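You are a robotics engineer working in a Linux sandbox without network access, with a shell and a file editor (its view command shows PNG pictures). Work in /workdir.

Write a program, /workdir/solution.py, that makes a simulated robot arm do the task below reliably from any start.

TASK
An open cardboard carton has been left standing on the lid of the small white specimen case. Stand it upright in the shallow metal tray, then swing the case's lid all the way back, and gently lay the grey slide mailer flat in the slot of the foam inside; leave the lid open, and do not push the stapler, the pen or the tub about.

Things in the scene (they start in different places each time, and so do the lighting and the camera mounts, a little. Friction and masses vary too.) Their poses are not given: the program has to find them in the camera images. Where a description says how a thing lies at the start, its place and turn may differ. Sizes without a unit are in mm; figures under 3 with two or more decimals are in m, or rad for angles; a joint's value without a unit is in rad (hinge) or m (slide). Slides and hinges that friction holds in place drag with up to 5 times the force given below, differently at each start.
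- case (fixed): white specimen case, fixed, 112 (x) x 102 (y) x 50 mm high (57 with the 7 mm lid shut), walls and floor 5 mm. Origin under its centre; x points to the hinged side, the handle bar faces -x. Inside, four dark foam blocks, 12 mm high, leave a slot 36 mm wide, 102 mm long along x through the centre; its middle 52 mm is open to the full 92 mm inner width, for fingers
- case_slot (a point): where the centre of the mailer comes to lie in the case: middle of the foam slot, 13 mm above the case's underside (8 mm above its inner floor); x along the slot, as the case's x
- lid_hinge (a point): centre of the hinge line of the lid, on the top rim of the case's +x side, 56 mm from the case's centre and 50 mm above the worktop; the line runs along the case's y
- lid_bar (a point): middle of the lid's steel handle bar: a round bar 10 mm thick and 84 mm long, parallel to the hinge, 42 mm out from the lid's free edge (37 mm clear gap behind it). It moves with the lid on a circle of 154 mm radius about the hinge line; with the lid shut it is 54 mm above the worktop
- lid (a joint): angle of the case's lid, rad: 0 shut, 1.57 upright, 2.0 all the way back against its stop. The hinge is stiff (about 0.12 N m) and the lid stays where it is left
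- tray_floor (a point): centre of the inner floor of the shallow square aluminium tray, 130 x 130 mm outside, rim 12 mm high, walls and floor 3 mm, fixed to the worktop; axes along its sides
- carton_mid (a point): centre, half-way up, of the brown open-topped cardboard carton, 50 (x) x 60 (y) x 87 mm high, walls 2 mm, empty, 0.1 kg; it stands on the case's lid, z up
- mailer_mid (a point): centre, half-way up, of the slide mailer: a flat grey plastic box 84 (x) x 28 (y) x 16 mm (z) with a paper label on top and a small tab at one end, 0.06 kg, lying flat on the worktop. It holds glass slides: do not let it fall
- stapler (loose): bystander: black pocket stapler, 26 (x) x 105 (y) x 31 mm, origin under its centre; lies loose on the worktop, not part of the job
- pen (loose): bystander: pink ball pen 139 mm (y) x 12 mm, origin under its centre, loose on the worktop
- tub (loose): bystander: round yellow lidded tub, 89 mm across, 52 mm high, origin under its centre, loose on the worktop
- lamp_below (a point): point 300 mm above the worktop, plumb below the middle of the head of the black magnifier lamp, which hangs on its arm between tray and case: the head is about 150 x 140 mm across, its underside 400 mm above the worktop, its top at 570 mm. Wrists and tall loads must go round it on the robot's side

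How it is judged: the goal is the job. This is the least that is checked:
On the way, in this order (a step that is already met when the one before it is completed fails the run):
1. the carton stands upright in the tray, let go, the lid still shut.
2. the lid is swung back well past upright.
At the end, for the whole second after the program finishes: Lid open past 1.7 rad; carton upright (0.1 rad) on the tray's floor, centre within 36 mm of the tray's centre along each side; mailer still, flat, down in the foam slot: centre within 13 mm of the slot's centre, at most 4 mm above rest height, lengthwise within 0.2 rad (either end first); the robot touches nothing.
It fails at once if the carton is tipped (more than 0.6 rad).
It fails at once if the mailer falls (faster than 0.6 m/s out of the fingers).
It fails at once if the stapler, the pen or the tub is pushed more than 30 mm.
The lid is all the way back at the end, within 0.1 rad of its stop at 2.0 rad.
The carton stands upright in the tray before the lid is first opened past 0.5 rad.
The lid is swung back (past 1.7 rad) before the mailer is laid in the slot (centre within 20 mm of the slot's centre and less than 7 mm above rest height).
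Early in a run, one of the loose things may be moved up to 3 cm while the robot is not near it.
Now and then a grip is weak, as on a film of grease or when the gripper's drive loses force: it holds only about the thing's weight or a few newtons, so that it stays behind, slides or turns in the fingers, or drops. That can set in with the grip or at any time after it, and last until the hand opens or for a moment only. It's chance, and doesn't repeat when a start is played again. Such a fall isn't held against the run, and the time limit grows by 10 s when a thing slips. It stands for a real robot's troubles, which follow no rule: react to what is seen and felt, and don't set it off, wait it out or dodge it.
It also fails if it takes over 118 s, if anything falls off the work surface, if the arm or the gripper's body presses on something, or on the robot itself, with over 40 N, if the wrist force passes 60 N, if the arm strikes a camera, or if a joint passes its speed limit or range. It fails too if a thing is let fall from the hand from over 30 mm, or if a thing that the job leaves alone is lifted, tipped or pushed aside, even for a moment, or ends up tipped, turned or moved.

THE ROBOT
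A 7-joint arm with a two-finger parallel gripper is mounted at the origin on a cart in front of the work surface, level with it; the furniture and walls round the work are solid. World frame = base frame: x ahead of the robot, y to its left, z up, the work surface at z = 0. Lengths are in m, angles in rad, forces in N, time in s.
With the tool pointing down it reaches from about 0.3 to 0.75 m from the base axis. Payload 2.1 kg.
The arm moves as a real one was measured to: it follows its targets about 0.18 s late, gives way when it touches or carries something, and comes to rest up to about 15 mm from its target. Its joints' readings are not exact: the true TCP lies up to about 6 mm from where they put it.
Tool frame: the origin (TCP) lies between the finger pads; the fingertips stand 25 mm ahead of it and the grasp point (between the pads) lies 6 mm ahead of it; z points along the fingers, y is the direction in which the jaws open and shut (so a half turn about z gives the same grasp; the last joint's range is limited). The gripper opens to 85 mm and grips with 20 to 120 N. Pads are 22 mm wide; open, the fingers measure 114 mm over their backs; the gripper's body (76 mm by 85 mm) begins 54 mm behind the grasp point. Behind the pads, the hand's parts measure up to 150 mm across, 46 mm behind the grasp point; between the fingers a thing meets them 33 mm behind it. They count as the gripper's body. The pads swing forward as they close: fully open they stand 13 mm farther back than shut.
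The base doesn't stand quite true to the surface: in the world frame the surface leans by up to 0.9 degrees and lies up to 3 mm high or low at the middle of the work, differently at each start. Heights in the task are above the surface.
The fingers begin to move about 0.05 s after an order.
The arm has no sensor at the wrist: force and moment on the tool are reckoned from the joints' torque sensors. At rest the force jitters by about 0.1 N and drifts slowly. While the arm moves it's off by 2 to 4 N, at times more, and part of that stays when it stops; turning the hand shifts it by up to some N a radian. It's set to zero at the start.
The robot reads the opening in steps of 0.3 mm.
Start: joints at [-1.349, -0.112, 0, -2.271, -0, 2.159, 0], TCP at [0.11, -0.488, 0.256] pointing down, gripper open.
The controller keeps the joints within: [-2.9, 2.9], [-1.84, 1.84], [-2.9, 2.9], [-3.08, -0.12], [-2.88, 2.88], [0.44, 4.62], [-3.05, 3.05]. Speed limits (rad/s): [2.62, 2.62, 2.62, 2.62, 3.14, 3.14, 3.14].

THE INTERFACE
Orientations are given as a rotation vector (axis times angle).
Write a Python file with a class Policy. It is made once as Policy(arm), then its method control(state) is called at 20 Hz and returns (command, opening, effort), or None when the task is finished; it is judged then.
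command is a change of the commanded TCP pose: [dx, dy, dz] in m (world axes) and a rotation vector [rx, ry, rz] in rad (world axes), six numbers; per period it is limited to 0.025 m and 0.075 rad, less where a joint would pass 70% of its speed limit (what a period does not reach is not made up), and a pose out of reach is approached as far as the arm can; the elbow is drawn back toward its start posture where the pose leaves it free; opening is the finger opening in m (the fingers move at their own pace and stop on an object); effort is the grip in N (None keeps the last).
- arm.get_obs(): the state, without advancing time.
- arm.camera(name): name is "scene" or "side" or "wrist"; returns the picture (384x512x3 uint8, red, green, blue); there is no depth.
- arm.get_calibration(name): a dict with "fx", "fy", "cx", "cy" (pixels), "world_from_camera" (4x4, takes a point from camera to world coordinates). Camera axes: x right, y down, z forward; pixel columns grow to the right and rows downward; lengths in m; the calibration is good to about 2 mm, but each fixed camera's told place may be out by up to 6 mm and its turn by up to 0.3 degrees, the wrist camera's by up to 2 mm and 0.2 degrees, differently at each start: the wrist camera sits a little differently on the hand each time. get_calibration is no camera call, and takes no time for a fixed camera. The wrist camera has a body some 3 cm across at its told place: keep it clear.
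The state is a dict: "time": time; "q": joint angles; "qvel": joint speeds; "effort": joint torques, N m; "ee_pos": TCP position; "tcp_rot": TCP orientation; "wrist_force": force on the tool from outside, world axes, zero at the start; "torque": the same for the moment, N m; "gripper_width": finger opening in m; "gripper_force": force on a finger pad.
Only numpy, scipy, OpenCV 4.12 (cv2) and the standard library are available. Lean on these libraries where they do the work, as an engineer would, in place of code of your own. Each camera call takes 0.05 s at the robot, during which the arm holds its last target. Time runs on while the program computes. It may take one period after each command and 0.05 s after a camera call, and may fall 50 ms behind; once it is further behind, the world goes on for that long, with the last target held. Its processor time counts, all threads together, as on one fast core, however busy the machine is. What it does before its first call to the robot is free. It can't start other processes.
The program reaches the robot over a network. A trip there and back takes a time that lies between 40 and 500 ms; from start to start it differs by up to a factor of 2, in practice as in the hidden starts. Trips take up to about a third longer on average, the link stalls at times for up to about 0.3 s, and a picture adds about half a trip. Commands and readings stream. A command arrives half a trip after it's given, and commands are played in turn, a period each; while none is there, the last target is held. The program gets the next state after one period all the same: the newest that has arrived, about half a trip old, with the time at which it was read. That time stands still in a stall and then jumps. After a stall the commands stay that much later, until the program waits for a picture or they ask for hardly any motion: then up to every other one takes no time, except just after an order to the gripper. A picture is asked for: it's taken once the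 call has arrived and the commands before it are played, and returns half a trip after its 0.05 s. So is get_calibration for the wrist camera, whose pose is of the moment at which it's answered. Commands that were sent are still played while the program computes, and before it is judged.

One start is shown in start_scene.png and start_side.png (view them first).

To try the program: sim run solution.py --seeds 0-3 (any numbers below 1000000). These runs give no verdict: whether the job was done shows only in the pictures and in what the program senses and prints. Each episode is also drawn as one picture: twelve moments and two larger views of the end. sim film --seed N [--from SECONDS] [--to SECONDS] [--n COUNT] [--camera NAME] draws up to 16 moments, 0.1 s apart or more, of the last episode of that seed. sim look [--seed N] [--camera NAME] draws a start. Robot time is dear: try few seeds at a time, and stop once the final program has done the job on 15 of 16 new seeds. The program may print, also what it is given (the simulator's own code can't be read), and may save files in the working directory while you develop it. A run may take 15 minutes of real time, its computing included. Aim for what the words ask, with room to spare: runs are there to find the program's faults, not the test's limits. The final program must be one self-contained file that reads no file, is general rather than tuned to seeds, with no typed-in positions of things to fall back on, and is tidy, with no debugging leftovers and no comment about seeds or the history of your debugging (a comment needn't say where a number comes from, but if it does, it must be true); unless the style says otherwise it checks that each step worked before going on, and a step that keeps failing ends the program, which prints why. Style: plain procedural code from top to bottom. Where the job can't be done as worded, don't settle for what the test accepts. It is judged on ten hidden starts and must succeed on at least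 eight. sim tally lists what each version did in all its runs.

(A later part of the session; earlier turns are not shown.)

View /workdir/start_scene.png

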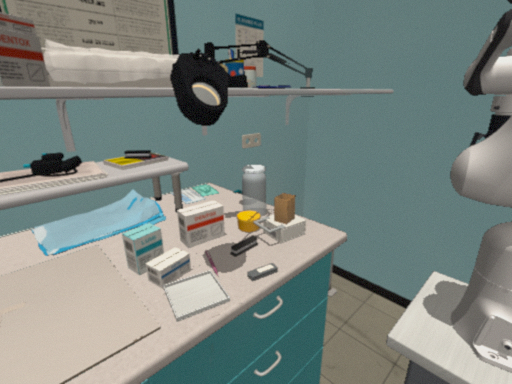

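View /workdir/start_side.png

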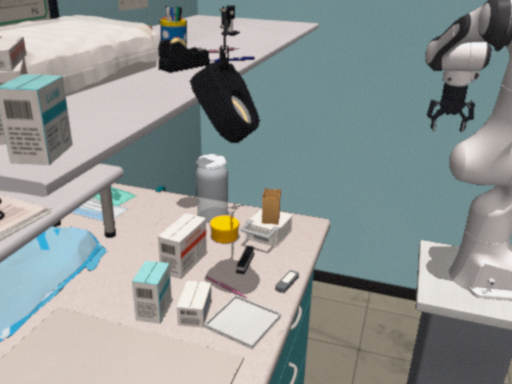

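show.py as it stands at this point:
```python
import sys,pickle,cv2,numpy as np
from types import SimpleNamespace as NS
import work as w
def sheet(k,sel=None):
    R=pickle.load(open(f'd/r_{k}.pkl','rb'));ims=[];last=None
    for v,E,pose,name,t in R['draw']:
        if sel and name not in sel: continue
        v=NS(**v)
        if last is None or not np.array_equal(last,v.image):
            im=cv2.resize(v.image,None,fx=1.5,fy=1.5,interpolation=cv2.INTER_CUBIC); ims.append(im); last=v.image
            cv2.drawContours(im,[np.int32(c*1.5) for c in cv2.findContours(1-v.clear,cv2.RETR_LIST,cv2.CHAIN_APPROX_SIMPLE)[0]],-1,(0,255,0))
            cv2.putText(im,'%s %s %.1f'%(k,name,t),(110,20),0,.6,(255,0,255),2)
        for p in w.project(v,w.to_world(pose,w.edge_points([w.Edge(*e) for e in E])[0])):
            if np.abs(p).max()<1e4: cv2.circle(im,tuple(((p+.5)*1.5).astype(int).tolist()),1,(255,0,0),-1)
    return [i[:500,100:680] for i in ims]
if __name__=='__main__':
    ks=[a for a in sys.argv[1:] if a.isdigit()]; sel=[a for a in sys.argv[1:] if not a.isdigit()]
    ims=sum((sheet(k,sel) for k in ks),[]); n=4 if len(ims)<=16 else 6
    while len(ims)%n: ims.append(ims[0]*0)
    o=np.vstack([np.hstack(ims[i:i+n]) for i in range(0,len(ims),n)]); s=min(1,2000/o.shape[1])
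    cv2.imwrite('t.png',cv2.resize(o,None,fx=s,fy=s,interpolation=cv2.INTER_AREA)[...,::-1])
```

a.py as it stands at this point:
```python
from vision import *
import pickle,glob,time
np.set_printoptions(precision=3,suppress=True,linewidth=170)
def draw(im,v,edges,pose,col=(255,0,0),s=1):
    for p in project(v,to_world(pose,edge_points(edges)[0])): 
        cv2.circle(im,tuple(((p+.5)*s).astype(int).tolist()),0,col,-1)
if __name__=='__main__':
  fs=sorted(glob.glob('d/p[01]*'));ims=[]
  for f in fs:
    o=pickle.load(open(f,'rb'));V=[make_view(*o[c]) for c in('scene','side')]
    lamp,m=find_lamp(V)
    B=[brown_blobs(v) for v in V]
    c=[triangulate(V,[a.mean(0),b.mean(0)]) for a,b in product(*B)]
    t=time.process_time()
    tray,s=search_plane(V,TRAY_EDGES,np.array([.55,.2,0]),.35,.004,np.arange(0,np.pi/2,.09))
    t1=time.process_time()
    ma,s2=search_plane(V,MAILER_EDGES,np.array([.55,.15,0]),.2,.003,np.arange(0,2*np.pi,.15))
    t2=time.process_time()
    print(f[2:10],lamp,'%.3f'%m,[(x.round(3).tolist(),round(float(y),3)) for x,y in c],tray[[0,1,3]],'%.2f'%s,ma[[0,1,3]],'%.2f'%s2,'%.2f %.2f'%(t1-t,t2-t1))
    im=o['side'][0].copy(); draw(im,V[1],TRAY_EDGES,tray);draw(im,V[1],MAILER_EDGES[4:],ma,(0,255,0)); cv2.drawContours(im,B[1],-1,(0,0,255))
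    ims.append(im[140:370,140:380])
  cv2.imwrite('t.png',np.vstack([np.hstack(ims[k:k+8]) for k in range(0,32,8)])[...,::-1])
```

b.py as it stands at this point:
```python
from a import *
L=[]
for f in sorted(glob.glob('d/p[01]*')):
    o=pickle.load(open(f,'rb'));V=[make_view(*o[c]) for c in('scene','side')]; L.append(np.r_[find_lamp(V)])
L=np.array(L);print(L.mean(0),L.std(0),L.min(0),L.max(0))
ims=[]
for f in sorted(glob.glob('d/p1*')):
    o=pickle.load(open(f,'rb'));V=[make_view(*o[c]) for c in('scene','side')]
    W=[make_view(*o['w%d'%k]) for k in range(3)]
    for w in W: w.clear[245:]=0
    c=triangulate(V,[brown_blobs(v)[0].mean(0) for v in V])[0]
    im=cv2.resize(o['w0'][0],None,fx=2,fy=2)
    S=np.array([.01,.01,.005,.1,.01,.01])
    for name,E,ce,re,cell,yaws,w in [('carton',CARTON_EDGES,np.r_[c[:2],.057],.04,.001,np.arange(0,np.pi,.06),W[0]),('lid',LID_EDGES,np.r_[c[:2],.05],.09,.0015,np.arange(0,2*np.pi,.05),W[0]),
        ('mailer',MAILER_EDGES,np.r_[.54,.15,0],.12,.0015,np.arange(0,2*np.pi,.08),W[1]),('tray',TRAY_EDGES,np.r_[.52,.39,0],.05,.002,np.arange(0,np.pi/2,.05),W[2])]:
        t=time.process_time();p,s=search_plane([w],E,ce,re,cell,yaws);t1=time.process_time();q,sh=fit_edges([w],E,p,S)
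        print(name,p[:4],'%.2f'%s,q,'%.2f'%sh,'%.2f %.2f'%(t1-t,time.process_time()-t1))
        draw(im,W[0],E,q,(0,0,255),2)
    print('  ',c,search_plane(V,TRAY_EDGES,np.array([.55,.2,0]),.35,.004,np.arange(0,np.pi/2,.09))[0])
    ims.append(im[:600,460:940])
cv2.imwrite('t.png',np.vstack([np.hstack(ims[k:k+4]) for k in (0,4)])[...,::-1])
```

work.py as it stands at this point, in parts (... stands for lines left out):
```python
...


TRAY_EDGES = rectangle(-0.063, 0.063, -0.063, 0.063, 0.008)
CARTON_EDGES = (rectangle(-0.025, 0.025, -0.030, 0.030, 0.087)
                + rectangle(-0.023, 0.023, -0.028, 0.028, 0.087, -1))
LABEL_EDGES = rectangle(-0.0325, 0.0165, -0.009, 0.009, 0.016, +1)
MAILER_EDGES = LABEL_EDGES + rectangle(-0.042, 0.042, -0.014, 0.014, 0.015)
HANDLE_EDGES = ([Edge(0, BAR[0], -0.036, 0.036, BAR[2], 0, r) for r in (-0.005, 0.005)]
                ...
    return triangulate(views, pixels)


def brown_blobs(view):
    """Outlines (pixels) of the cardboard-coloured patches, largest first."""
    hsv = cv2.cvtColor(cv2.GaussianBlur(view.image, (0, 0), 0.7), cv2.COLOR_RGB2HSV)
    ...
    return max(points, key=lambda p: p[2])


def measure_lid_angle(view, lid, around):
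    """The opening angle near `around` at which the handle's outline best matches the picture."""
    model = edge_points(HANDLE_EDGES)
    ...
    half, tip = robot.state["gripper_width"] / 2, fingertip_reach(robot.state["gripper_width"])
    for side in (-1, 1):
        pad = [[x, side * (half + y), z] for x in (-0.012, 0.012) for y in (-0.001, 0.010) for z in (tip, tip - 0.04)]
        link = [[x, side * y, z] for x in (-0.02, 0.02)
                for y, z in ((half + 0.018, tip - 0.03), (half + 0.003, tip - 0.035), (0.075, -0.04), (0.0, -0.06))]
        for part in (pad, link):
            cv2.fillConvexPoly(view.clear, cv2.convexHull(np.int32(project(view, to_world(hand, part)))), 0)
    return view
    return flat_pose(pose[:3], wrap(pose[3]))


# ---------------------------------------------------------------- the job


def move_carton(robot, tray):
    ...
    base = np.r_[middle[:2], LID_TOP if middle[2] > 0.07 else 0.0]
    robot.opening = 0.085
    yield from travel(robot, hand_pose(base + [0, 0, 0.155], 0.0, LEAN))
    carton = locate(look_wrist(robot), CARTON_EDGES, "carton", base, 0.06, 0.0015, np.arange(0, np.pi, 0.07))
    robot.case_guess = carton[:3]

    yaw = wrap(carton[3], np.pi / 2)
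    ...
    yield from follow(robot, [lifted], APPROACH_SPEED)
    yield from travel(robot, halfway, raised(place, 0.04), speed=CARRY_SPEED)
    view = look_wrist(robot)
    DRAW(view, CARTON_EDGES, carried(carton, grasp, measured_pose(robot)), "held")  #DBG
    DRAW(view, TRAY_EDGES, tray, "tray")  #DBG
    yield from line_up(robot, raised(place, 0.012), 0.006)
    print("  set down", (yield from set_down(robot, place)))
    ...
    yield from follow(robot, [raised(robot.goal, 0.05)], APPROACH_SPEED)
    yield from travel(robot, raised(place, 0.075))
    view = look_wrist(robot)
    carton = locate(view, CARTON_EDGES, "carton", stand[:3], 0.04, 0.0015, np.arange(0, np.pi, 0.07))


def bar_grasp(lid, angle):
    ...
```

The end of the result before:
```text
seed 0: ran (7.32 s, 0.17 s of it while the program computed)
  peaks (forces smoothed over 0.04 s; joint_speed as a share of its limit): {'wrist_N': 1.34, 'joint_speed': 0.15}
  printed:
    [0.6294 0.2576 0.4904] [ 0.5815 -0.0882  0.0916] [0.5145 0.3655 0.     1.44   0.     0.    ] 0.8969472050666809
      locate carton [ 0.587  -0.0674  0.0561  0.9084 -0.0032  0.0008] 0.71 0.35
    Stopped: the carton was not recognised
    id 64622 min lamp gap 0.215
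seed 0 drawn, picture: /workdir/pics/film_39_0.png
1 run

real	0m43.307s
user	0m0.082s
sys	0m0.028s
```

```bash
cd /workdir; python3 show.py 64622
```

View /workdir/t.png

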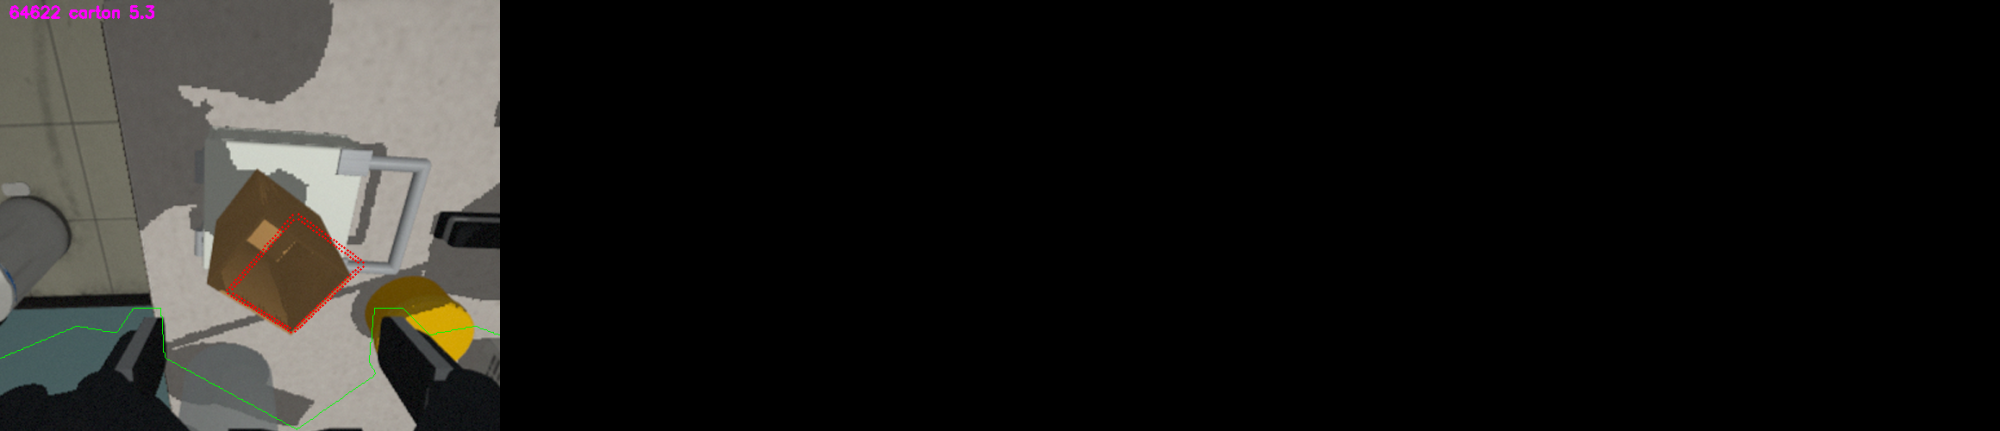

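```bash
cd /workdir; python3 - <<'E'
s=open('work.py').read()
s=s.replace('''CARTON_EDGES = (rectangle(-0.025, 0.025, -0.030, 0.030, 0.087)
                + rectangle(-0.023, 0.023, -0.028, 0.028, 0.087, -1))
''','''CARTON_EDGES = rectangle(-0.025, 0.025, -0.030, 0.030, 0.087) + rectangle(-0.025, 0.025, -0.030, 0.030, 0.0)  #DBG
CARTON_CORNERS = np.array(list(product((-0.5, 0.5), (-0.5, 0.5), (0, 1)))) * CARTON_SIZE
''')
a=s.index('def brown_blobs'); b=s.index('def measure_lid_angle')
s=s[:a]+'''def cardboard_mask(view):
    hsv = cv2.cvtColor(cv2.GaussianBlur(view.image, (0, 0), 0.6), cv2.COLOR_RGB2HSV)
    mask = cv2.morphologyEx(cv2.inRange(hsv, (9, 85, 25), (19, 205, 255)), cv2.MORPH_CLOSE, np.ones((3, 3)))
    return cv2.morphologyEx(mask, cv2.MORPH_OPEN, np.ones((5, 5))) > 0


def cardboard_patches(view):
    """Centres (pixels) of the cardboard-coloured patches."""
    _, _, stats, centres = cv2.connectedComponentsWithStats(np.uint8(cardboard_mask(view)))
    return centres[1:][stats[1:, cv2.CC_STAT_AREA] > 100]


def find_carton(views):
    """Rough middle of the carton from the fixed cameras: the highest brown patch that both see."""
    points = [triangulate(views, pair) for pair in product(*map(cardboard_patches, views))]
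    points = [p for p, miss in points if miss < 0.025 and 0.015 < p[2] < 0.15]
    if not points:
        raise Trouble("the carton is not to be seen")
    return max(points, key=lambda p: p[2])


def carton_outline(view, pose):
    """Pixels evenly spaced round the outline of a carton at the pose."""
    corners = project(view, to_world(pose, CARTON_CORNERS))
    hull = corners[cv2.convexHull(np.float32(corners), returnPoints=False)[:, 0]]
    hull = np.roll(hull, -np.argmin(hull @ [0.6, 0.8]), axis=0)
    hull = np.vstack([hull, hull[:1]])
    length = np.r_[0, np.cumsum(np.linalg.norm(np.diff(hull, axis=0), axis=1))]
    spots = np.linspace(0, length[-1], 100, endpoint=False)
    return np.column_stack([np.interp(spots, length, hull[:, k]) for k in (0, 1)])


def fit_carton(view, guesses, spread):
    """Fit the carton's outline to the brown patch, from each guess in turn. Returns the best pose
    and the share of its visible outline that lies on the border of the patch."""
    mask = ndimage.binary_fill_holes(cardboard_mask(view))
    outward = (cv2.distanceTransform(np.uint8(~mask), cv2.DIST_L2, 5)
               - cv2.distanceTransform(np.uint8(mask), cv2.DIST_L2, 5))
    outward = cv2.GaussianBlur(outward, (0, 0), 1.0)

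    def misses(pose):
        outline = carton_outline(view, pose)
        seen = sample(view.clear, outline)
        return sample(outward, outline) * seen, seen

    def residuals(scaled, guess, scale):
        miss = misses(guess + scaled * spread)[0]
        return np.r_[np.sign(miss) * np.sqrt(np.log1p((miss / scale) ** 2)), scaled]

    fits = []
    for guess in guesses:
        scaled = np.zeros(6)
        for scale in (10.0, 1.5):
            fit = least_squares(residuals, scaled, args=(guess, scale), max_nfev=12, ftol=1e-3)
            scaled = fit.x
        fits.append((fit.cost, guess + scaled * spread))
    pose = min(fits, key=lambda f: f[0])[1]
    miss, seen = misses(pose)
    return pose, np.sum(seen * (abs(miss) < 2)) / max(seen.sum(), 40)


'''+s[b:]
s=s.replace('''        link = [[x, side * y, z] for x in (-0.02, 0.02)
                for y, z in ((half + 0.018, tip - 0.03), (half + 0.003, tip - 0.035), (0.075, -0.04), (0.0, -0.06))]
''','''        link = [[x, side * y, z] for x in (-0.018, 0.018)
                for y, z in ((half + 0.02, tip - 0.04), (half, tip - 0.04), (0.075, -0.05), (0.008, -0.065))]
''')
s=s.replace('''    carton = locate(look_wrist(robot), CARTON_EDGES, "carton", base, 0.06, 0.0015, np.arange(0, np.pi, 0.07))
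''','''    carton = locate_carton(look_wrist(robot), base)
''')
s=s.replace('''    carton = locate(view, CARTON_EDGES, "carton", stand[:3], 0.04, 0.0015, np.arange(0, np.pi, 0.07))
''','''    carton = locate_carton(view, stand[:3])
''')
s=s.replace('''    DRAW(view, CARTON_EDGES, carried(carton, grasp, measured_pose(robot)), "held")  #DBG
''','''    guess = carried(carton, grasp, measured_pose(robot))
    held, share = fit_carton(view, [guess], np.array([0.01, 0.01, 0.01, 0.03, 0.15, 0.15]))
    print("  held", held - guess, share)
    DRAW(view, CARTON_EDGES, held, "held")  #DBG
''')
s=s.replace('''# ---------------------------------------------------------------- the job
''','''def locate_carton(view, base):
    """The pose of the carton standing near `base`, from a wrist picture."""
    guesses = [flat_pose(base, yaw) for yaw in np.arange(6) * np.pi / 6]
    pose, share = fit_carton(view, guesses, np.array([0.03, 0.03, 0.002, 0.4, 0.004, 0.004]))
    print("  carton", pose.round(4), "%.2f" % share)  #DBG
    DRAW(view, CARTON_EDGES, pose, "carton")  #DBG
    if share < 0.6:
        raise Trouble("the carton was not recognised standing upright")
    return flat_pose(pose[:3], pose[3])


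# ---------------------------------------------------------------- the job
''')
open('work.py','w').write(s)
E
cat > b.py <<'E'
import work as w, numpy as np, pickle,glob,time
from types import SimpleNamespace as NS
w.DRAW=lambda *a:None
v=NS(**pickle.load(open('d/r_64622.pkl','rb'))['draw'][0][0]); t=time.time(); w.locate_carton(v,np.array([.5815,-.088,.057]));print(time.time()-t)
for f in sorted(glob.glob('d/p[01]*')):
    o=pickle.load(open(f,'rb'));V=[w.make_view(*o[c]) for c in('scene','side')]; c=w.find_carton(V); print(c.round(3),end=' ')
    if 'w0' in o:
        v=w.make_view(*o['w0']); v.clear[240:,350:]=0; w.locate_carton(v,np.r_[c[:2],.057])
E
python3 b.py; cat work.py devtail.py > dev.py; time sim run dev.py --seeds 0; python3 show.py 64622
```

View /workdir/t.png

```text
  carton [ 5.8800e-01 -7.6400e-02  5.7200e-02  2.4719e+00  2.5000e-03  1.7000e-03] 0.99
0.3473527431488037
[ 0.564 -0.084  0.09 ] [ 0.571 -0.017  0.108] [ 0.55  -0.069  0.099] [ 0.534 -0.058  0.096] [ 0.521 -0.026  0.092] [ 0.514 -0.094  0.109] [0.529 0.02  0.092] [ 0.558 -0.077  0.093] [ 0.571 -0.054  0.096] [ 0.564 -0.052  0.101] [ 0.564 -0.021  0.111] [0.554 0.062 0.102] [0.524 0.008 0.102] [ 0.6   -0.035  0.096] [ 0.59  -0.063  0.098] [ 0.559 -0.117  0.095] [0.531 0.036 0.096] [ 0.605 -0.08   0.095] [0.498 0.068 0.115] [ 0.652 -0.072  0.085] [ 0.529 -0.118  0.092] [0.517 0.017 0.108] [ 0.618 -0.045  0.098] [ 0.602 -0.045  0.088] [0.517 0.041 0.085]   carton [ 5.1590e-01  4.7200e-02  5.4100e-02  1.9234e+00  7.0000e-04 -5.8000e-03] 1.00
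[ 0.582 -0.089  0.09 ]   carton [ 5.8980e-01 -7.9100e-02  5.7000e-02  2.4802e+00  1.0000e-04  1.0000e-04] 0.98
[ 0.513 -0.084  0.089]   carton [ 0.5138 -0.069   0.0547  0.0091 -0.0081  0.0042] 1.00
[ 0.608 -0.086  0.104]   carton [ 6.1950e-01 -9.0100e-02  5.6900e-02  2.8249e+00  0.0000e+00 -5.0000e-04] 0.83
[ 0.494 -0.046  0.105]   carton [ 5.0600e-01 -5.9000e-02  5.8000e-02  2.1374e+00  1.0000e-03  1.5000e-03] 0.98
[ 0.554 -0.034  0.106]   carton [ 0.5677 -0.0476  0.052   0.344  -0.0056  0.0017] 1.00
[ 0.528 -0.118  0.103]   carton [ 0.5406 -0.1154  0.0527  1.6265  0.002  -0.0026] 0.79
[ 0.52  -0.084  0.112]   carton [ 5.326e-01 -1.014e-01  5.910e-02 -1.955e-01 -2.000e-04  1.800e-03] 1.00
seed 0: ran (72.05 s, 0.87 s of it while the program computed)
  peaks (forces smoothed over 0.04 s; joint_speed as a share of its limit): {'wrist_N': 10.99, 'joint_speed': 0.44}
  printed:
    [0.6294 0.2576 0.4904] [ 0.5821 -0.0895  0.0901] [0.5145 0.3655 0.     1.44   0.     0.    ] 0.8969472050666809
      carton [ 0.588  -0.0764  0.0573  2.4706  0.0028  0.0012] 0.99
      line_up 8.8 1.2 [ 2.8 -0.4 -1.5 -3.3 -4.7 -1.8] [  5.6  -2.3   0.2  -6.2 -13.1  -2.8]
      line_up 10.1 1.0 [-1.1  0.2 -0.4 -1.8 -6.2 -0.3] [  5.6  -2.3   0.2  -6.2 -13.1  -2.8]
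      grip 10.8 0.05958 32.58198022842407
      held [-0.0003  0.0028  0.0018  0.0127  0.0059 -0.0024] 1.0
      line_up 18.2 1.2 [-0.3 -1.2 -2.5 -4.5  7.4  0.9] [  5.5   7.3   1.7 -16.5  -9.6   9.6]
      set down 0.004011882661354757
      carton [ 0.5167  0.3688  0.0074 -0.0045 -0.0034  0.0029] 1.00
      locate lid [ 0.5789 -0.1238  0.0507  4.6308  0.0215  0.0053] 0.88 0.87
      line_up 30.5 1.4 [-2.4 -0.1  1.2 -1.7 -0.2  1.2] [ -1.5  -1.1  -0.6  -3.3 -11.2  -2.2]
      line_up 31.7 1.0 [ 2.1  0.4 -0.  -5.2 -0.5  3.3] [ -1.5  -1.1  -0.6  -3.3 -11.2  -2.2]
      grip 32.4 0.008937 35.82896053791046
      stop True
    [-0.005  -0.003   0.0045 -0.0097 -0.0008 -0.0061]
      lid 2.008000000000001 0.6486872922455732
      locate case [ 0.5843 -0.0659  0.0004 -1.6529 -0.0153  0.0014] 0.62 0.57
      mailer [0.511  0.1612 0.0002 4.65   0.     0.    ] 0.7885072231292725
      locate mailer [0.5233 0.1561 0.0022 4.6905 0.0002 0.0001] 0.94 0.98
      line_up 52.3 1.4 [ 0.9 -0.   0.4  0.4 -1.1  0.1] [ 7.8 -0.6 -3.1 29.6 -9.1 11.2]
      line_up 53.5 1.0 [ 0.9  0.6  1.6 -1.7  1.5  0.7] [ 7.8 -0.6 -3.1 29.6 -9.1 11.2]
      grip 54.2 0.027142000000000003 30.394067466259003
      held [ 0.0025  0.0012  0.0007  0.0115 -0.0025 -0.0047] 0.9595959595959596
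      case [-0.      0.0015  0.0016 -0.0056 -0.0028 -0.0012] 0.5498489425981873
      line_up 60.7 1.4 [-1.8 -0.2  2.  -3.   0.2  1.3] [-3.7  0.3  3.3 -9.5 -6.7 10.9]
      line_up 64.7 0.0 [-2.2  0.3  0.4 -1.1 -0.  -6.4] [ 6.5 -2.8 -2.  -9.  -8.6  3.2]
      set down 0.0015271387159340108 [-0.0016 -0.0001  0.0015  0.0005 -0.0004 -0.0059]
      locate mailer [ 0.5861 -0.067   0.0049 -1.6581 -0.0013 -0.0004] 0.93 0.93
      final [ 0.0009  0.0019 -0.0005  1.    ] -0.005226562559869308
    id 64622 min lamp gap 0.005
seed 0 drawn, picture: /workdir/pics/film_40_0.png
1 run

real	3m29.680s
user	0m0.083s
sys	0m0.012s
```

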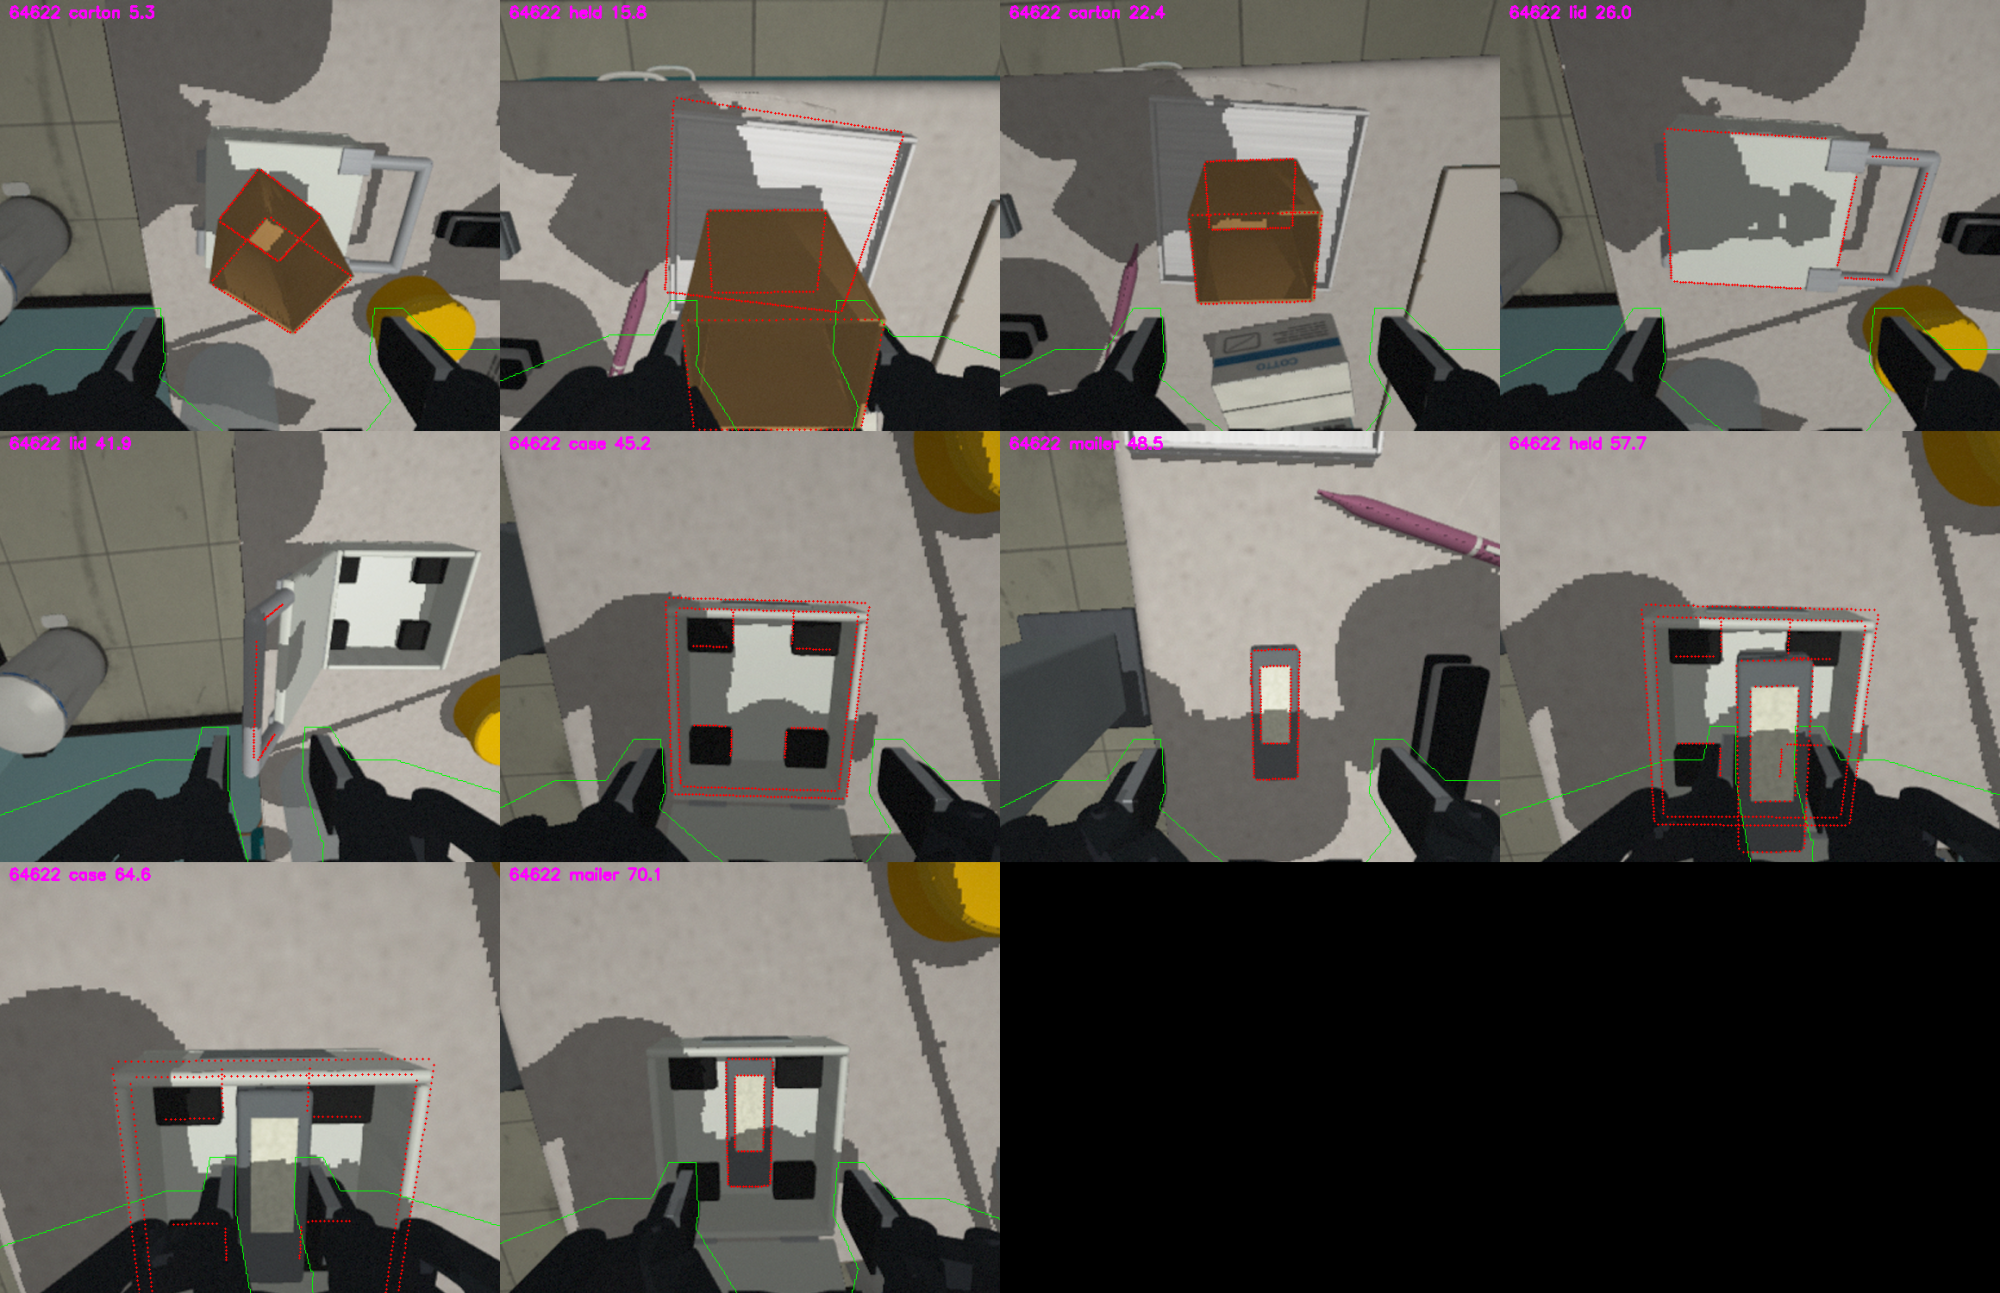

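View /workdir/pics/film_40_0.png

```bash
cd /workdir; cat > log.py <<'E'
import sys,pickle,numpy as np,work as w
from types import SimpleNamespace as NS
np.set_printoptions(precision=1,suppress=True,linewidth=170,floatmode='fixed')
R=pickle.load(open(f'd/r_{sys.argv[1]}.pkl','rb'));a,b,n=map(float,sys.argv[2:5])
r=NS(lamp=w.find_lamp([NS(**v) for v in R['fixed'][0]])[0])
for s,g,t,o in R['log'][::int(n)]:
    if a<=s['time']<=b: print('%.2f'%s['time'],g[:3]*1000,'err',(s['ee_pos']-g[:3])*1000,'F',s['wrist_force'],'w %.1f %.0f'%(s['gripper_width']*1000,s['gripper_force']),'gap %.0f'%(1000*w.lamp_gap(r,np.r_[s['ee_pos'],g[3:]])))
E
python3 log.py 64622 9.5 25 4; echo;  python3 log.py 64622 31 42 4; echo; python3 log.py 64622 64 69 2
```

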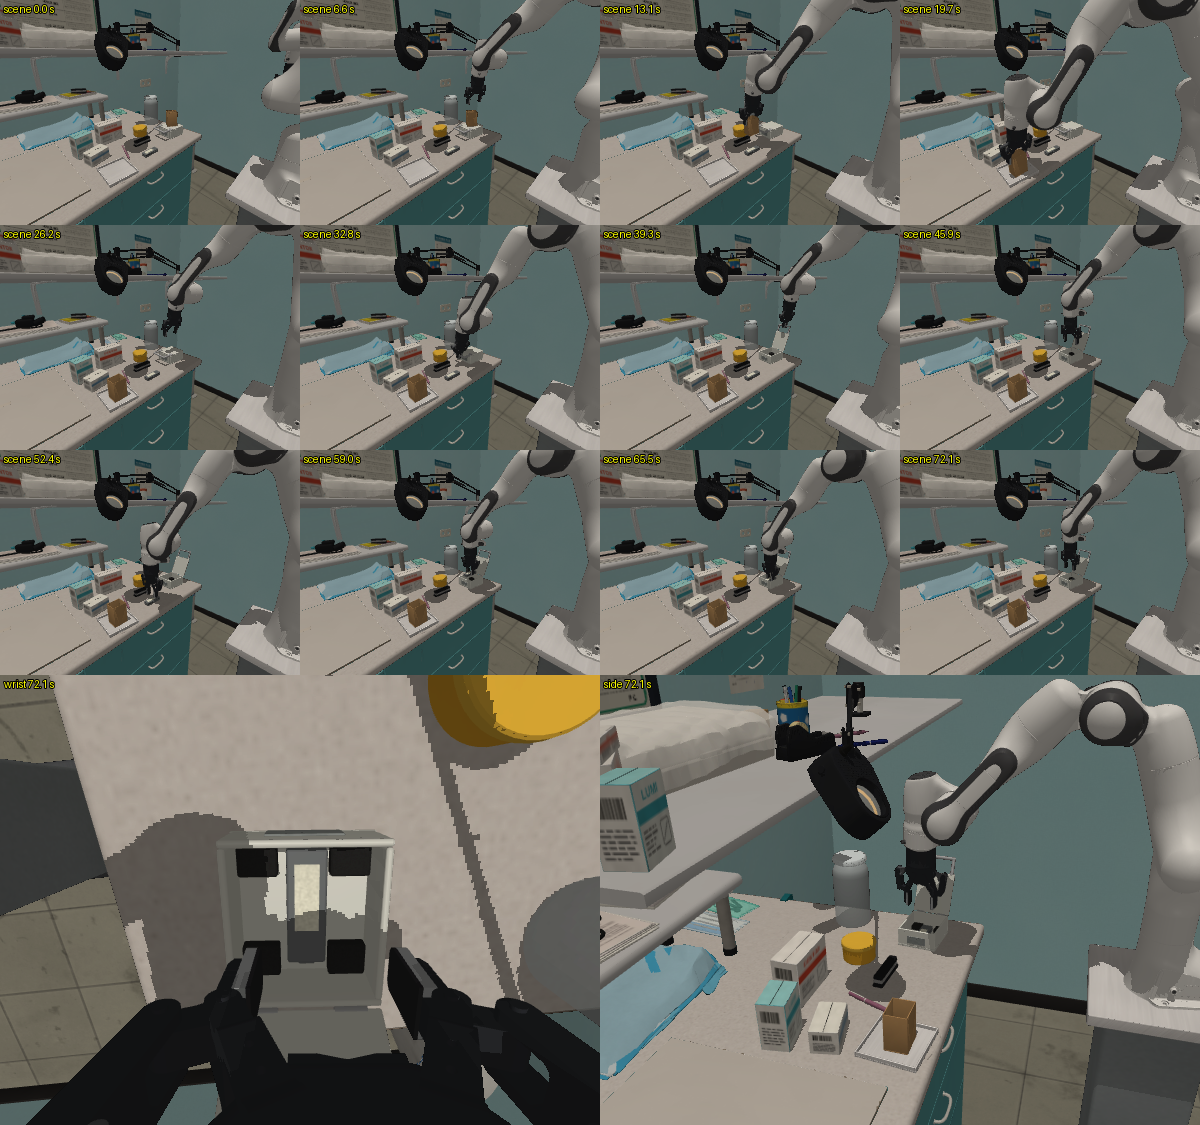

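```text
9.61 [588.0 -76.4 130.3] err [-0.6 -0.1 26.3] F [-4.7 -1.3 -0.9] w 85.1 0 gap 165
10.12 [588.0 -76.4 130.3] err [ 1.1 -0.2  0.4] F [-4.5  0.2 -1.0] w 85.1 0 gap 169
10.57 [588.0 -76.4 130.3] err [ 1.3 -0.4  0.6] F [-4.8 -0.4 -0.8] w 64.5 0 gap 169
10.76 [588.0 -76.4 130.8] err [ 1.7 -0.3  0.3] F [-4.2 -0.5 -0.6] w 59.6 33 gap 169
10.90 [588.5 -76.5 138.1] err [ 1.2 -0.2 -7.0] F [-4.0 -0.2 -0.3] w 59.6 33 gap 169
11.15 [589.4 -76.7 150.6] err [  0.4   0.0 -19.5] F [-4.4 -0.4 -0.6] w 59.6 33 gap 169
11.36 [589.8 -76.8 155.8] err [  0.2   0.1 -24.6] F [-5.2 -0.4 -2.9] w 59.6 32 gap 169
11.57 [587.7 -64.1 155.8] err [  5.5 -13.4 -19.1] F [-3.8 -0.1 -3.7] w 59.6 32 gap 170
11.78 [582.4 -32.5 155.8] err [ 12.4 -45.8  -9.4] F [-3.9 -0.4 -3.3] w 59.6 32 gap 174
11.97 [576.5   3.0 155.8] err [ 19.2 -76.3  -5.8] F [-4.7 -2.2 -3.4] w 59.6 32 gap 176
12.17 [570.6  38.4 155.8] err [ 26.7 -90.3  -5.9] F [-5.2 -2.2 -4.3] w 59.6 32 gap 162
12.37 [564.7  73.9 155.8] err [ 28.6 -88.4  -6.5] F [-5.1 -1.7 -2.1] w 59.6 32 gap 135
12.53 [558.8 109.3 155.8] err [ 29.3 -94.3  -6.0] F [-5.9 -2.0 -3.0] w 59.6 32 gap 117
12.77 [552.9 143.4 154.7] err [ 27.3 -86.2  -4.4] F [-4.9 -1.4 -3.5] w 59.6 32 gap 88
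12.95 [546.8 173.8 150.6] err [ 27.5 -84.9  -0.4] F [-5.8 -3.9 -2.7] w 59.6 32 gap 66
13.17 [540.6 203.1 145.4] err [ 26.8 -77.3   4.9] F [-8.5 -3.5 -2.3] w 59.6 32 gap 43
13.33 [535.1 232.9 140.2] err [ 25.7 -80.2  10.2] F [-8.5 -3.0 -2.8] w 59.6 32 gap 30
13.57 [531.9 262.7 135.0] err [ 17.9 -75.6  14.2] F [-6.0 -5.2 -2.2] w 59.6 32 gap 22
13.73 [528.3 292.5 129.8] err [ 11.9 -82.4  15.3] F [-5.5 -4.0 -2.6] w 59.6 32 gap 23
13.97 [523.5 322.1 124.6] err [  5.1 -78.0  13.5] F [-7.7 -3.4 -2.0] w 59.6 32 gap 30
14.17 [518.8 350.5 119.6] err [  6.5 -76.7  14.0] F [-6.6 -4.5 -1.2] w 59.6 32 gap 35
14.38 [516.3 365.3 117.0] err [  5.3 -60.6  10.7] F [-7.0 -4.4 -2.2] w 59.6 32 gap 46
14.85 [516.1 366.4 116.8] err [-3.6 -5.5 -0.0] F [-7.0 -3.5 -3.0] w 59.6 32 gap 78
15.05 [516.1 366.4 116.8] err [-1.7 -3.6 -1.2] F [-7.5 -4.0 -2.0] w 59.6 32 gap 78
15.18 [516.1 366.4 116.8] err [-0.1 -5.1 -0.9] F [-8.0 -3.6 -2.2] w 59.6 32 gap 75
15.43 [516.1 366.4 116.8] err [ 0.7 -5.9 -0.9] F [-7.4 -3.9 -2.8] w 59.6 32 gap 74
15.64 [516.1 366.4 116.8] err [ 0.8 -6.1 -1.0] F [-6.5 -3.7 -3.3] w 59.6 32 gap 74
15.83 [516.1 366.4 116.8] err [ 1.1 -6.5 -1.0] F [-7.3 -3.1 -3.1] w 59.6 32 gap 74
16.48 [516.1 366.4 111.1] err [ 1.9 -7.4  4.7] F [-7.7 -2.3 -2.6] w 59.6 32 gap 73
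16.70 [516.1 366.4  97.4] err [ 1.9 -7.5 18.4] F [-8.0 -2.1 -2.8] w 59.6 32 gap 73
16.88 [516.1 366.4  89.4] err [ 1.9 -8.1 25.2] F [-6.4 -3.5 -1.7] w 59.6 32 gap 73
17.38 [516.1 366.4  88.8] err [-0.3 -9.8 -0.3] F [-6.5 -4.6 -2.9] w 59.6 32 gap 85
17.59 [516.1 366.4  88.8] err [ 0.4 -9.3 -1.1] F [-8.2 -4.6 -4.2] w 59.6 32 gap 85
17.99 [516.1 366.4  88.8] err [ 0.8 -3.9  1.2] F [-6.6 -3.3 -1.7] w 59.6 32 gap 86
18.22 [516.1 366.4  88.2] err [0.3 1.2 3.1] F [-7.2 -3.8 -3.6] w 59.6 32 gap 88
18.38 [516.1 366.4  85.8] err [0.5 0.9 5.1] F [-7.0 -4.5 -3.2] w 59.6 32 gap 88
18.58 [516.1 366.4  83.4] err [0.6 0.5 7.2] F [-6.4 -4.5 -2.1] w 59.6 32 gap 88
18.82 [516.1 366.4  81.0] err [0.2 0.4 8.6] F [-7.2 -3.5 -2.8] w 59.6 32 gap 89
19.02 [516.1 366.4  78.6] err [-0.2  0.1  8.8] F [-5.9 -4.2 -2.5] w 59.6 32 gap 90
19.23 [516.1 366.4  76.2] err [-0.3  0.1  8.7] F [-6.2 -2.4 -2.3] w 59.6 32 gap 91
19.43 [516.1 366.4  73.8] err [-0.3  0.2  8.5] F [-7.1 -3.1 -2.9] w 59.6 32 gap 92
19.61 [516.1 366.4  71.4] err [-0.0  0.3  9.5] F [-5.6 -1.8 -1.6] w 59.6 32 gap 93
19.77 [516.1 366.4  80.9] err [ 0.2  0.4 -0.0] F [-6.8 -2.7  0.8] w 59.6 33 gap 93
20.02 [516.1 366.4  80.9] err [ 0.6  0.7 -0.1] F [-7.2 -3.0  2.3] w 59.6 33 gap 93
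20.22 [516.1 366.4  80.9] err [0.9 1.0 0.1] F [-6.9 -2.6 -1.1] w 59.6 33 gap 93
20.43 [516.1 366.4  81.4] err [ 1.0  1.6 -0.1] F [-6.3 -3.7 -1.6] w 83.4 0 gap 93
20.62 [516.1 366.4  89.1] err [ 1.1  1.7 -7.6] F [-5.8 -3.5 -1.8] w 85.1 0 gap 93
20.82 [516.1 366.4 103.9] err [  1.1   1.8 -22.4] F [-6.0 -3.4 -1.6] w 85.1 0 gap 93
21.00 [516.1 366.4 119.3] err [  1.5   2.2 -37.2] F [-6.7 -3.2 -1.5] w 85.1 0 gap 92
21.22 [516.1 366.4 129.2] err [  4.8   5.0 -42.3] F [-6.6 -3.0 -1.4] w 85.1 0 gap 89
21.43 [516.1 366.4 135.3] err [  7.0   6.4 -34.9] F [-5.8 -1.4 -3.8] w 85.1 0 gap 82
21.62 [516.1 366.4 147.3] err [  7.6   6.5 -31.1] F [-7.2 -3.3 -2.3] w 85.1 0 gap 75
22.15 [516.1 366.4 151.8] err [  7.6   5.8 -13.0] F [-6.5 -2.9 -2.6] w 85.1 0 gap 67
22.38 [516.1 366.4 151.8] err [ 7.6  5.7 -4.5] F [-6.4 -2.1 -1.9] w 85.1 0 gap 65
23.07 [517.0 361.1 160.9] err [  6.5  10.8 -13.5] F [-6.2 -2.8 -2.2] w 85.1 0 gap 66
23.27 [521.5 329.5 170.0] err [  2.0  42.4 -22.6] F [-6.4 -2.5 -2.4] w 85.1 0 gap 66
23.44 [525.9 280.2 170.0] err [ -2.3  91.3 -21.2] F [-6.9 -2.2 -2.6] w 85.1 0 gap 65
23.68 [530.7 229.9 170.0] err [  0.4 128.9  -9.6] F [-8.5 -1.0 -1.3] w 85.1 0 gap 50
23.82 [542.6 181.0 170.0] err [ -3.7 148.6  -4.7] F [-6.7 -1.2 -1.9] w 85.1 0 gap 29
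24.05 [554.0 132.7 170.0] err [ -7.1 135.6  -4.3] F [-6.9 -2.5 -3.7] w 85.1 0 gap 6
24.06 [562.0  83.5 170.0] err [-14.9 182.6  -4.3] F [-7.5 -3.2 -2.7] w 85.1 0 gap 5
24.45 [570.0  34.3 170.0] err [ -9.6 141.8  -3.9] F [-7.8 -4.8 -3.0] w 85.1 0 gap 14
24.65 [578.0 -14.9 170.0] err [-15.5 175.3  -4.3] F [-8.3 -0.6 -1.1] w 85.1 0 gap 21
24.85 [585.1 -58.9 170.0] err [-13.4 173.0  -5.0] F [-7.3 -2.4 -1.6] w 85.1 0 gap 46

31.12 [589.5  29.8  63.5] err [ 0.6  0.0 25.2] F [-6.2 -2.9 -0.5] w 34.1 0 gap 123
31.59 [589.5  29.8  63.5] err [-2.1 -0.4  0.4] F [-7.4 -3.0 -1.1] w 34.1 0 gap 135
32.16 [589.5  29.8  63.5] err [-1.9 -0.4  0.1] F [-6.8 -0.1 -0.4] w 11.9 2 gap 135
32.34 [589.5  29.8  63.5] err [-1.8  0.8  0.2] F [-8.8 -1.5  1.1] w 8.9 36 gap 134
32.55 [589.5  29.3  69.0] err [-1.7  1.3 -5.3] F [-8.7 -1.8  0.8] w 8.9 36 gap 134
32.75 [589.3  27.7  82.6] err [ -1.6   2.9 -18.9] F [-8.7 -2.6  1.4] w 8.9 36 gap 134
32.95 [589.1  24.6  97.7] err [ -1.3   6.0 -33.9] F [-8.5 -2.5 -1.6] w 8.9 35 gap 134
33.15 [588.7  20.1 112.4] err [ -0.9  10.4 -46.7] F [-6.2 -1.7 -5.3] w 8.9 35 gap 133
33.35 [588.2  14.1 126.6] err [ -0.4  15.6 -50.4] F [-5.9 -1.7 -7.5] w 8.9 35 gap 129
33.56 [587.6   6.7 140.1] err [  0.1  20.6 -49.2] F [-6.8 -1.7 -7.8] w 8.9 35 gap 125
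33.71 [586.9  -2.0 152.8] err [  0.6  26.6 -51.0] F [-7.1 -0.9 -7.1] w 8.9 35 gap 123
33.95 [586.1 -11.9 164.5] err [  0.9  30.6 -45.6] F [-8.9 -0.4 -6.8] w 8.9 34 gap 123
34.13 [585.2 -22.9 175.3] err [  1.3  35.8 -43.6] F [-9.0  0.7 -5.6] w 8.9 34 gap 125
34.35 [584.2 -35.0 184.8] err [  1.5  39.5 -38.7] F [-6.5  0.9 -5.2] w 8.9 33 gap 130
34.55 [583.1 -48.0 193.0] err [  1.7  43.4 -34.2] F [-9.2  1.9 -3.0] w 8.9 33 gap 136
34.73 [582.0 -61.7 200.0] err [  1.9  48.4 -30.8] F [-8.1  2.5 -2.9] w 8.9 33 gap 143
34.96 [580.8 -76.0 205.5] err [  2.3  54.6 -28.3] F [-7.5  4.5 -4.0] w 8.9 33 gap 150
35.16 [579.6 -90.8 209.6] err [  2.4  58.5 -23.2] F [-9.1  4.7 -1.5] w 8.9 32 gap 160
35.32 [ 578.4 -105.9  212.1] err [  2.7  63.4 -18.4] F [-9.2  4.6 -0.5] w 8.9 32 gap 170
35.54 [ 577.1 -121.3  213.1] err [  2.6  63.8 -10.8] F [-10.1   4.5   1.3] w 8.9 32 gap 184
35.71 [ 575.9 -136.6  212.6] err [ 2.7 67.3 -4.8] F [-10.4   5.7   3.0] w 8.9 32 gap 196
35.92 [ 574.6 -151.8  210.5] err [ 2.4 66.5  3.0] F [-9.9  3.9  4.8] w 8.9 32 gap 212
36.14 [ 573.5 -166.2  207.2] err [ 1.7 62.3 10.5] F [-9.0  4.3  2.6] w 8.9 31 gap 230
36.35 [ 572.9 -173.7  205.1] err [ 0.4 51.4 13.9] F [-8.0  2.0  1.8] w 8.9 31 gap 248
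36.91 [ 572.8 -174.2  205.0] err [-3.3 13.4 10.7] F [-6.1  0.8  3.4] w 8.9 31 gap 286
37.12 [ 572.6 -176.4  204.2] err [-3.4 12.9 10.7] F [-7.3  0.5  2.6] w 8.9 31 gap 289
37.33 [ 572.4 -179.2  203.1] err [-3.1 15.8 11.8] F [-7.2  0.5  2.7] w 8.9 31 gap 289
37.51 [ 572.2 -182.1  202.0] err [-3.0 17.8 12.8] F [-6.5  0.6  3.0] w 8.9 31 gap 289
37.73 [ 571.9 -184.9  200.8] err [-3.1 17.6 13.0] F [-7.1 -0.0  4.0] w 8.9 31 gap 292
37.92 [ 571.7 -187.7  199.5] err [-3.1 17.0 13.1] F [-6.8  1.1  3.4] w 8.9 31 gap 296
38.11 [ 571.5 -190.5  198.2] err [-3.2 17.1 13.5] F [-6.6  0.5  2.8] w 8.9 31 gap 298
38.30 [ 571.3 -193.2  196.8] err [-3.2 17.1 13.8] F [-4.9  0.3  2.3] w 8.9 31 gap 301
38.52 [ 571.0 -196.0  195.4] err [-3.3 16.6 14.0] F [-5.9  1.1  3.3] w 8.9 31 gap 304
38.69 [ 570.8 -198.7  193.9] err [-3.3 16.7 14.4] F [-6.7  1.4  3.1] w 8.9 31 gap 307
38.81 [ 570.6 -201.3  192.4] err [-3.3 17.6 15.1] F [-6.3 -0.1  2.8] w 8.9 31 gap 308
39.12 [ 570.4 -204.0  190.8] err [-3.5 15.7 14.6] F [-6.8  2.1  3.8] w 8.9 31 gap 313
39.31 [ 570.2 -206.6  189.2] err [-3.4 16.3 15.2] F [-6.9  0.0  3.6] w 8.9 31 gap 315
39.52 [ 570.0 -209.1  187.5] err [-3.5 16.1 15.5] F [-7.1  1.1  3.1] w 8.9 31 gap 317
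39.73 [ 566.5 -194.2  202.4] err [0.0 0.0 0.0] F [-9.0  3.0  6.4] w 8.9 32 gap 316
39.91 [ 566.5 -194.2  202.4] err [-0.0 -0.1 -0.0] F [-9.2  4.2  7.2] w 8.9 32 gap 316
40.10 [ 566.5 -194.2  202.4] err [-0.0 -0.2 -0.1] F [-9.5  5.0  7.3] w 8.9 32 gap 316
40.33 [ 566.5 -194.2  202.4] err [0.1 0.2 0.1] F [-5.9 -1.7 -1.8] w 12.6 0 gap 316
40.46 [ 566.5 -194.1  202.9] err [ 0.3  0.9 -0.5] F [-6.9 -1.0 -0.6] w 32.1 0 gap 315
40.72 [ 567.4 -193.6  210.5] err [-0.2  1.3 -8.0] F [-6.8 -1.2 -0.7] w 34.1 0 gap 315
40.92 [ 568.9 -192.7  225.1] err [ -1.7   0.7 -22.6] F [-7.5 -1.1 -0.7] w 34.1 0 gap 315
41.11 [ 570.5 -191.7  239.7] err [ -3.2   0.0 -37.3] F [-7.2 -1.4 -1.1] w 34.1 0 gap 315
41.30 [ 571.4 -191.2  247.3] err [ -2.6  -0.0 -41.3] F [-6.5 -3.4 -2.6] w 34.1 0 gap 315
41.86 [ 571.4 -191.2  247.8] err [ 1.5  2.5 -4.9] F [-6.5 -3.5 -2.2] w 34.1 0 gap 314

64.08 [582.1 -66.6  50.1] err [ 2.6 -0.1  0.6] F [ 1.2 -0.3 -1.3] w 27.1 30 gap 202
64.47 [582.1 -66.6  50.1] err [ 2.5 -0.2  0.1] F [ 0.5 -0.7 -0.3] w 27.1 30 gap 203
64.57 [582.1 -66.6  50.1] err [ 2.2 -0.3 -0.4] F [ 0.5 -0.6 -0.8] w 27.1 30 gap 203
64.68 [582.1 -66.6  49.5] err [ 2.0 -0.4 -0.3] F [ 0.7 -0.4 -1.0] w 27.1 30 gap 203
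65.18 [582.1 -66.6  48.3] err [ 1.9 -0.3  0.7] F [ 1.1 -0.2 -1.3] w 27.1 30 gap 203
65.29 [582.1 -66.6  47.1] err [ 1.9 -0.3  1.9] F [ 1.0 -0.1 -1.4] w 27.1 30 gap 203
65.38 [582.1 -66.6  45.9] err [ 1.9 -0.3  3.1] F [ 1.0 -0.1 -1.2] w 27.1 30 gap 203
65.48 [582.1 -66.6  44.7] err [ 1.9 -0.3  4.3] F [ 1.1 -0.2 -1.1] w 27.1 30 gap 203
65.57 [582.1 -66.6  43.5] err [ 1.8 -0.3  5.2] F [ 1.0  0.1 -1.3] w 27.1 30 gap 203
65.57 [582.1 -66.6  42.3] err [ 1.8 -0.3  6.4] F [ 1.0  0.1 -1.3] w 27.1 30 gap 203
65.79 [582.1 -66.6  41.1] err [ 0.9 -0.2  5.7] F [ 1.2 -1.5 -0.1] w 27.1 30 gap 204
65.89 [582.1 -66.6  39.9] err [ 0.3 -0.2  5.8] F [ 2.1 -1.8 -0.9] w 27.1 30 gap 205
65.98 [582.1 -66.6  38.7] err [-0.1 -0.2  6.1] F [ 2.5 -0.9 -1.8] w 27.1 30 gap 205
66.09 [582.1 -66.6  37.5] err [-0.6 -0.2  6.4] F [ 2.2 -1.2 -1.5] w 27.1 30 gap 206
66.20 [582.1 -66.6  36.3] err [-1.0 -0.1  6.7] F [ 2.0 -0.3 -1.1] w 27.1 30 gap 206
66.27 [582.1 -66.6  35.1] err [-1.4 -0.1  7.2] F [ 1.9 -0.4 -0.8] w 27.1 30 gap 206
66.37 [582.1 -66.6  33.9] err [-1.7 -0.1  7.3] F [ 1.6 -0.3 -0.2] w 27.1 30 gap 207
66.48 [582.1 -66.6  32.7] err [-2.0 -0.1  7.2] F [ 2.4 -0.3 -0.3] w 27.1 30 gap 208
66.58 [582.1 -66.6  31.5] err [-2.1 -0.1  7.3] F [ 1.7 -0.5 -1.5] w 27.1 30 gap 208
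66.67 [582.1 -66.6  30.3] err [-2.2 -0.1  7.3] F [ 2.1 -1.4 -1.2] w 27.1 30 gap 209
66.78 [582.1 -66.6  29.1] err [-2.3 -0.1  7.1] F [ 2.1  0.0 -1.8] w 27.1 30 gap 209
66.90 [582.1 -66.6  27.9] err [-2.3 -0.1  7.0] F [ 1.5 -0.5 -1.2] w 27.1 30 gap 210
66.99 [582.1 -66.6  26.7] err [-2.3 -0.1  7.1] F [ 1.1 -0.0  0.9] w 27.1 30 gap 210
67.03 [582.1 -66.6  25.5] err [-2.2 -0.1  8.2] F [ 0.8 -0.2  1.8] w 27.1 31 gap 210
67.12 [582.1 -66.6  24.3] err [-1.9 -0.1  9.6] F [1.7 0.1 0.4] w 27.1 30 gap 210
67.29 [582.1 -66.6  23.1] err [-1.8 -0.1 10.6] F [1.2 0.1 2.2] w 27.1 30 gap 210
67.38 [582.1 -66.6  21.9] err [-1.7 -0.1 11.7] F [ 0.9 -0.2  3.2] w 27.1 31 gap 210
67.48 [582.1 -66.6  33.6] err [-1.6 -0.1 -0.0] F [0.5 0.2 3.8] w 27.1 31 gap 210
67.54 [582.1 -66.6  33.6] err [-1.5 -0.1 -0.1] F [ 0.2 -0.1  4.1] w 27.1 31 gap 210
67.69 [582.1 -66.6  33.6] err [-1.3 -0.1 -0.2] F [ 0.5 -0.2  4.8] w 27.1 31 gap 210
67.79 [582.1 -66.6  33.6] err [-1.2 -0.2 -0.2] F [ 0.5 -0.3  5.8] w 27.1 31 gap 210
67.87 [582.1 -66.6  33.6] err [-1.2 -0.2 -0.3] F [ 0.2 -0.3  6.5] w 27.1 31 gap 210
68.00 [582.1 -66.6  34.2] err [-0.2 -0.2 -0.2] F [0.6 0.1 0.1] w 36.7 0 gap 210
68.09 [582.1 -66.6  37.0] err [ 0.0 -0.3 -2.9] F [0.0 0.2 0.0] w 37.1 0 gap 210
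68.18 [582.1 -66.6  42.2] err [ 0.0 -0.3 -8.0] F [0.2 0.1 0.1] w 37.1 0 gap 210
68.28 [582.1 -66.6  49.6] err [  0.0  -0.3 -15.5] F [ 0.2 -0.1  0.1] w 37.1 0 gap 210
68.38 [582.1 -66.6  57.6] err [  0.0  -0.3 -23.4] F [ 0.4 -0.0 -0.1] w 37.1 0 gap 210
68.48 [582.1 -66.6  65.6] err [  0.1  -0.3 -31.4] F [ 0.5 -0.2 -0.5] w 37.1 0 gap 210
68.59 [582.1 -66.6  73.6] err [  0.9  -0.4 -38.8] F [-0.1 -0.8  0.0] w 37.1 0 gap 210
68.68 [582.1 -66.6  81.6] err [  2.5  -0.6 -45.6] F [ 0.1 -0.5 -1.5] w 37.1 0 gap 209
68.76 [582.1 -66.6  87.9] err [  4.0  -0.7 -49.8] F [ 0.4  1.0 -2.2] w 37.1 0 gap 208
68.90 [582.1 -66.6  91.9] err [  5.5  -0.7 -45.9] F [ 0.2 -0.4 -1.5] w 37.1 0 gap 204
68.99 [582.1 -66.6  93.6] err [  6.3  -0.7 -40.1] F [ 1.2 -0.5 -2.0] w 37.1 0 gap 201
```

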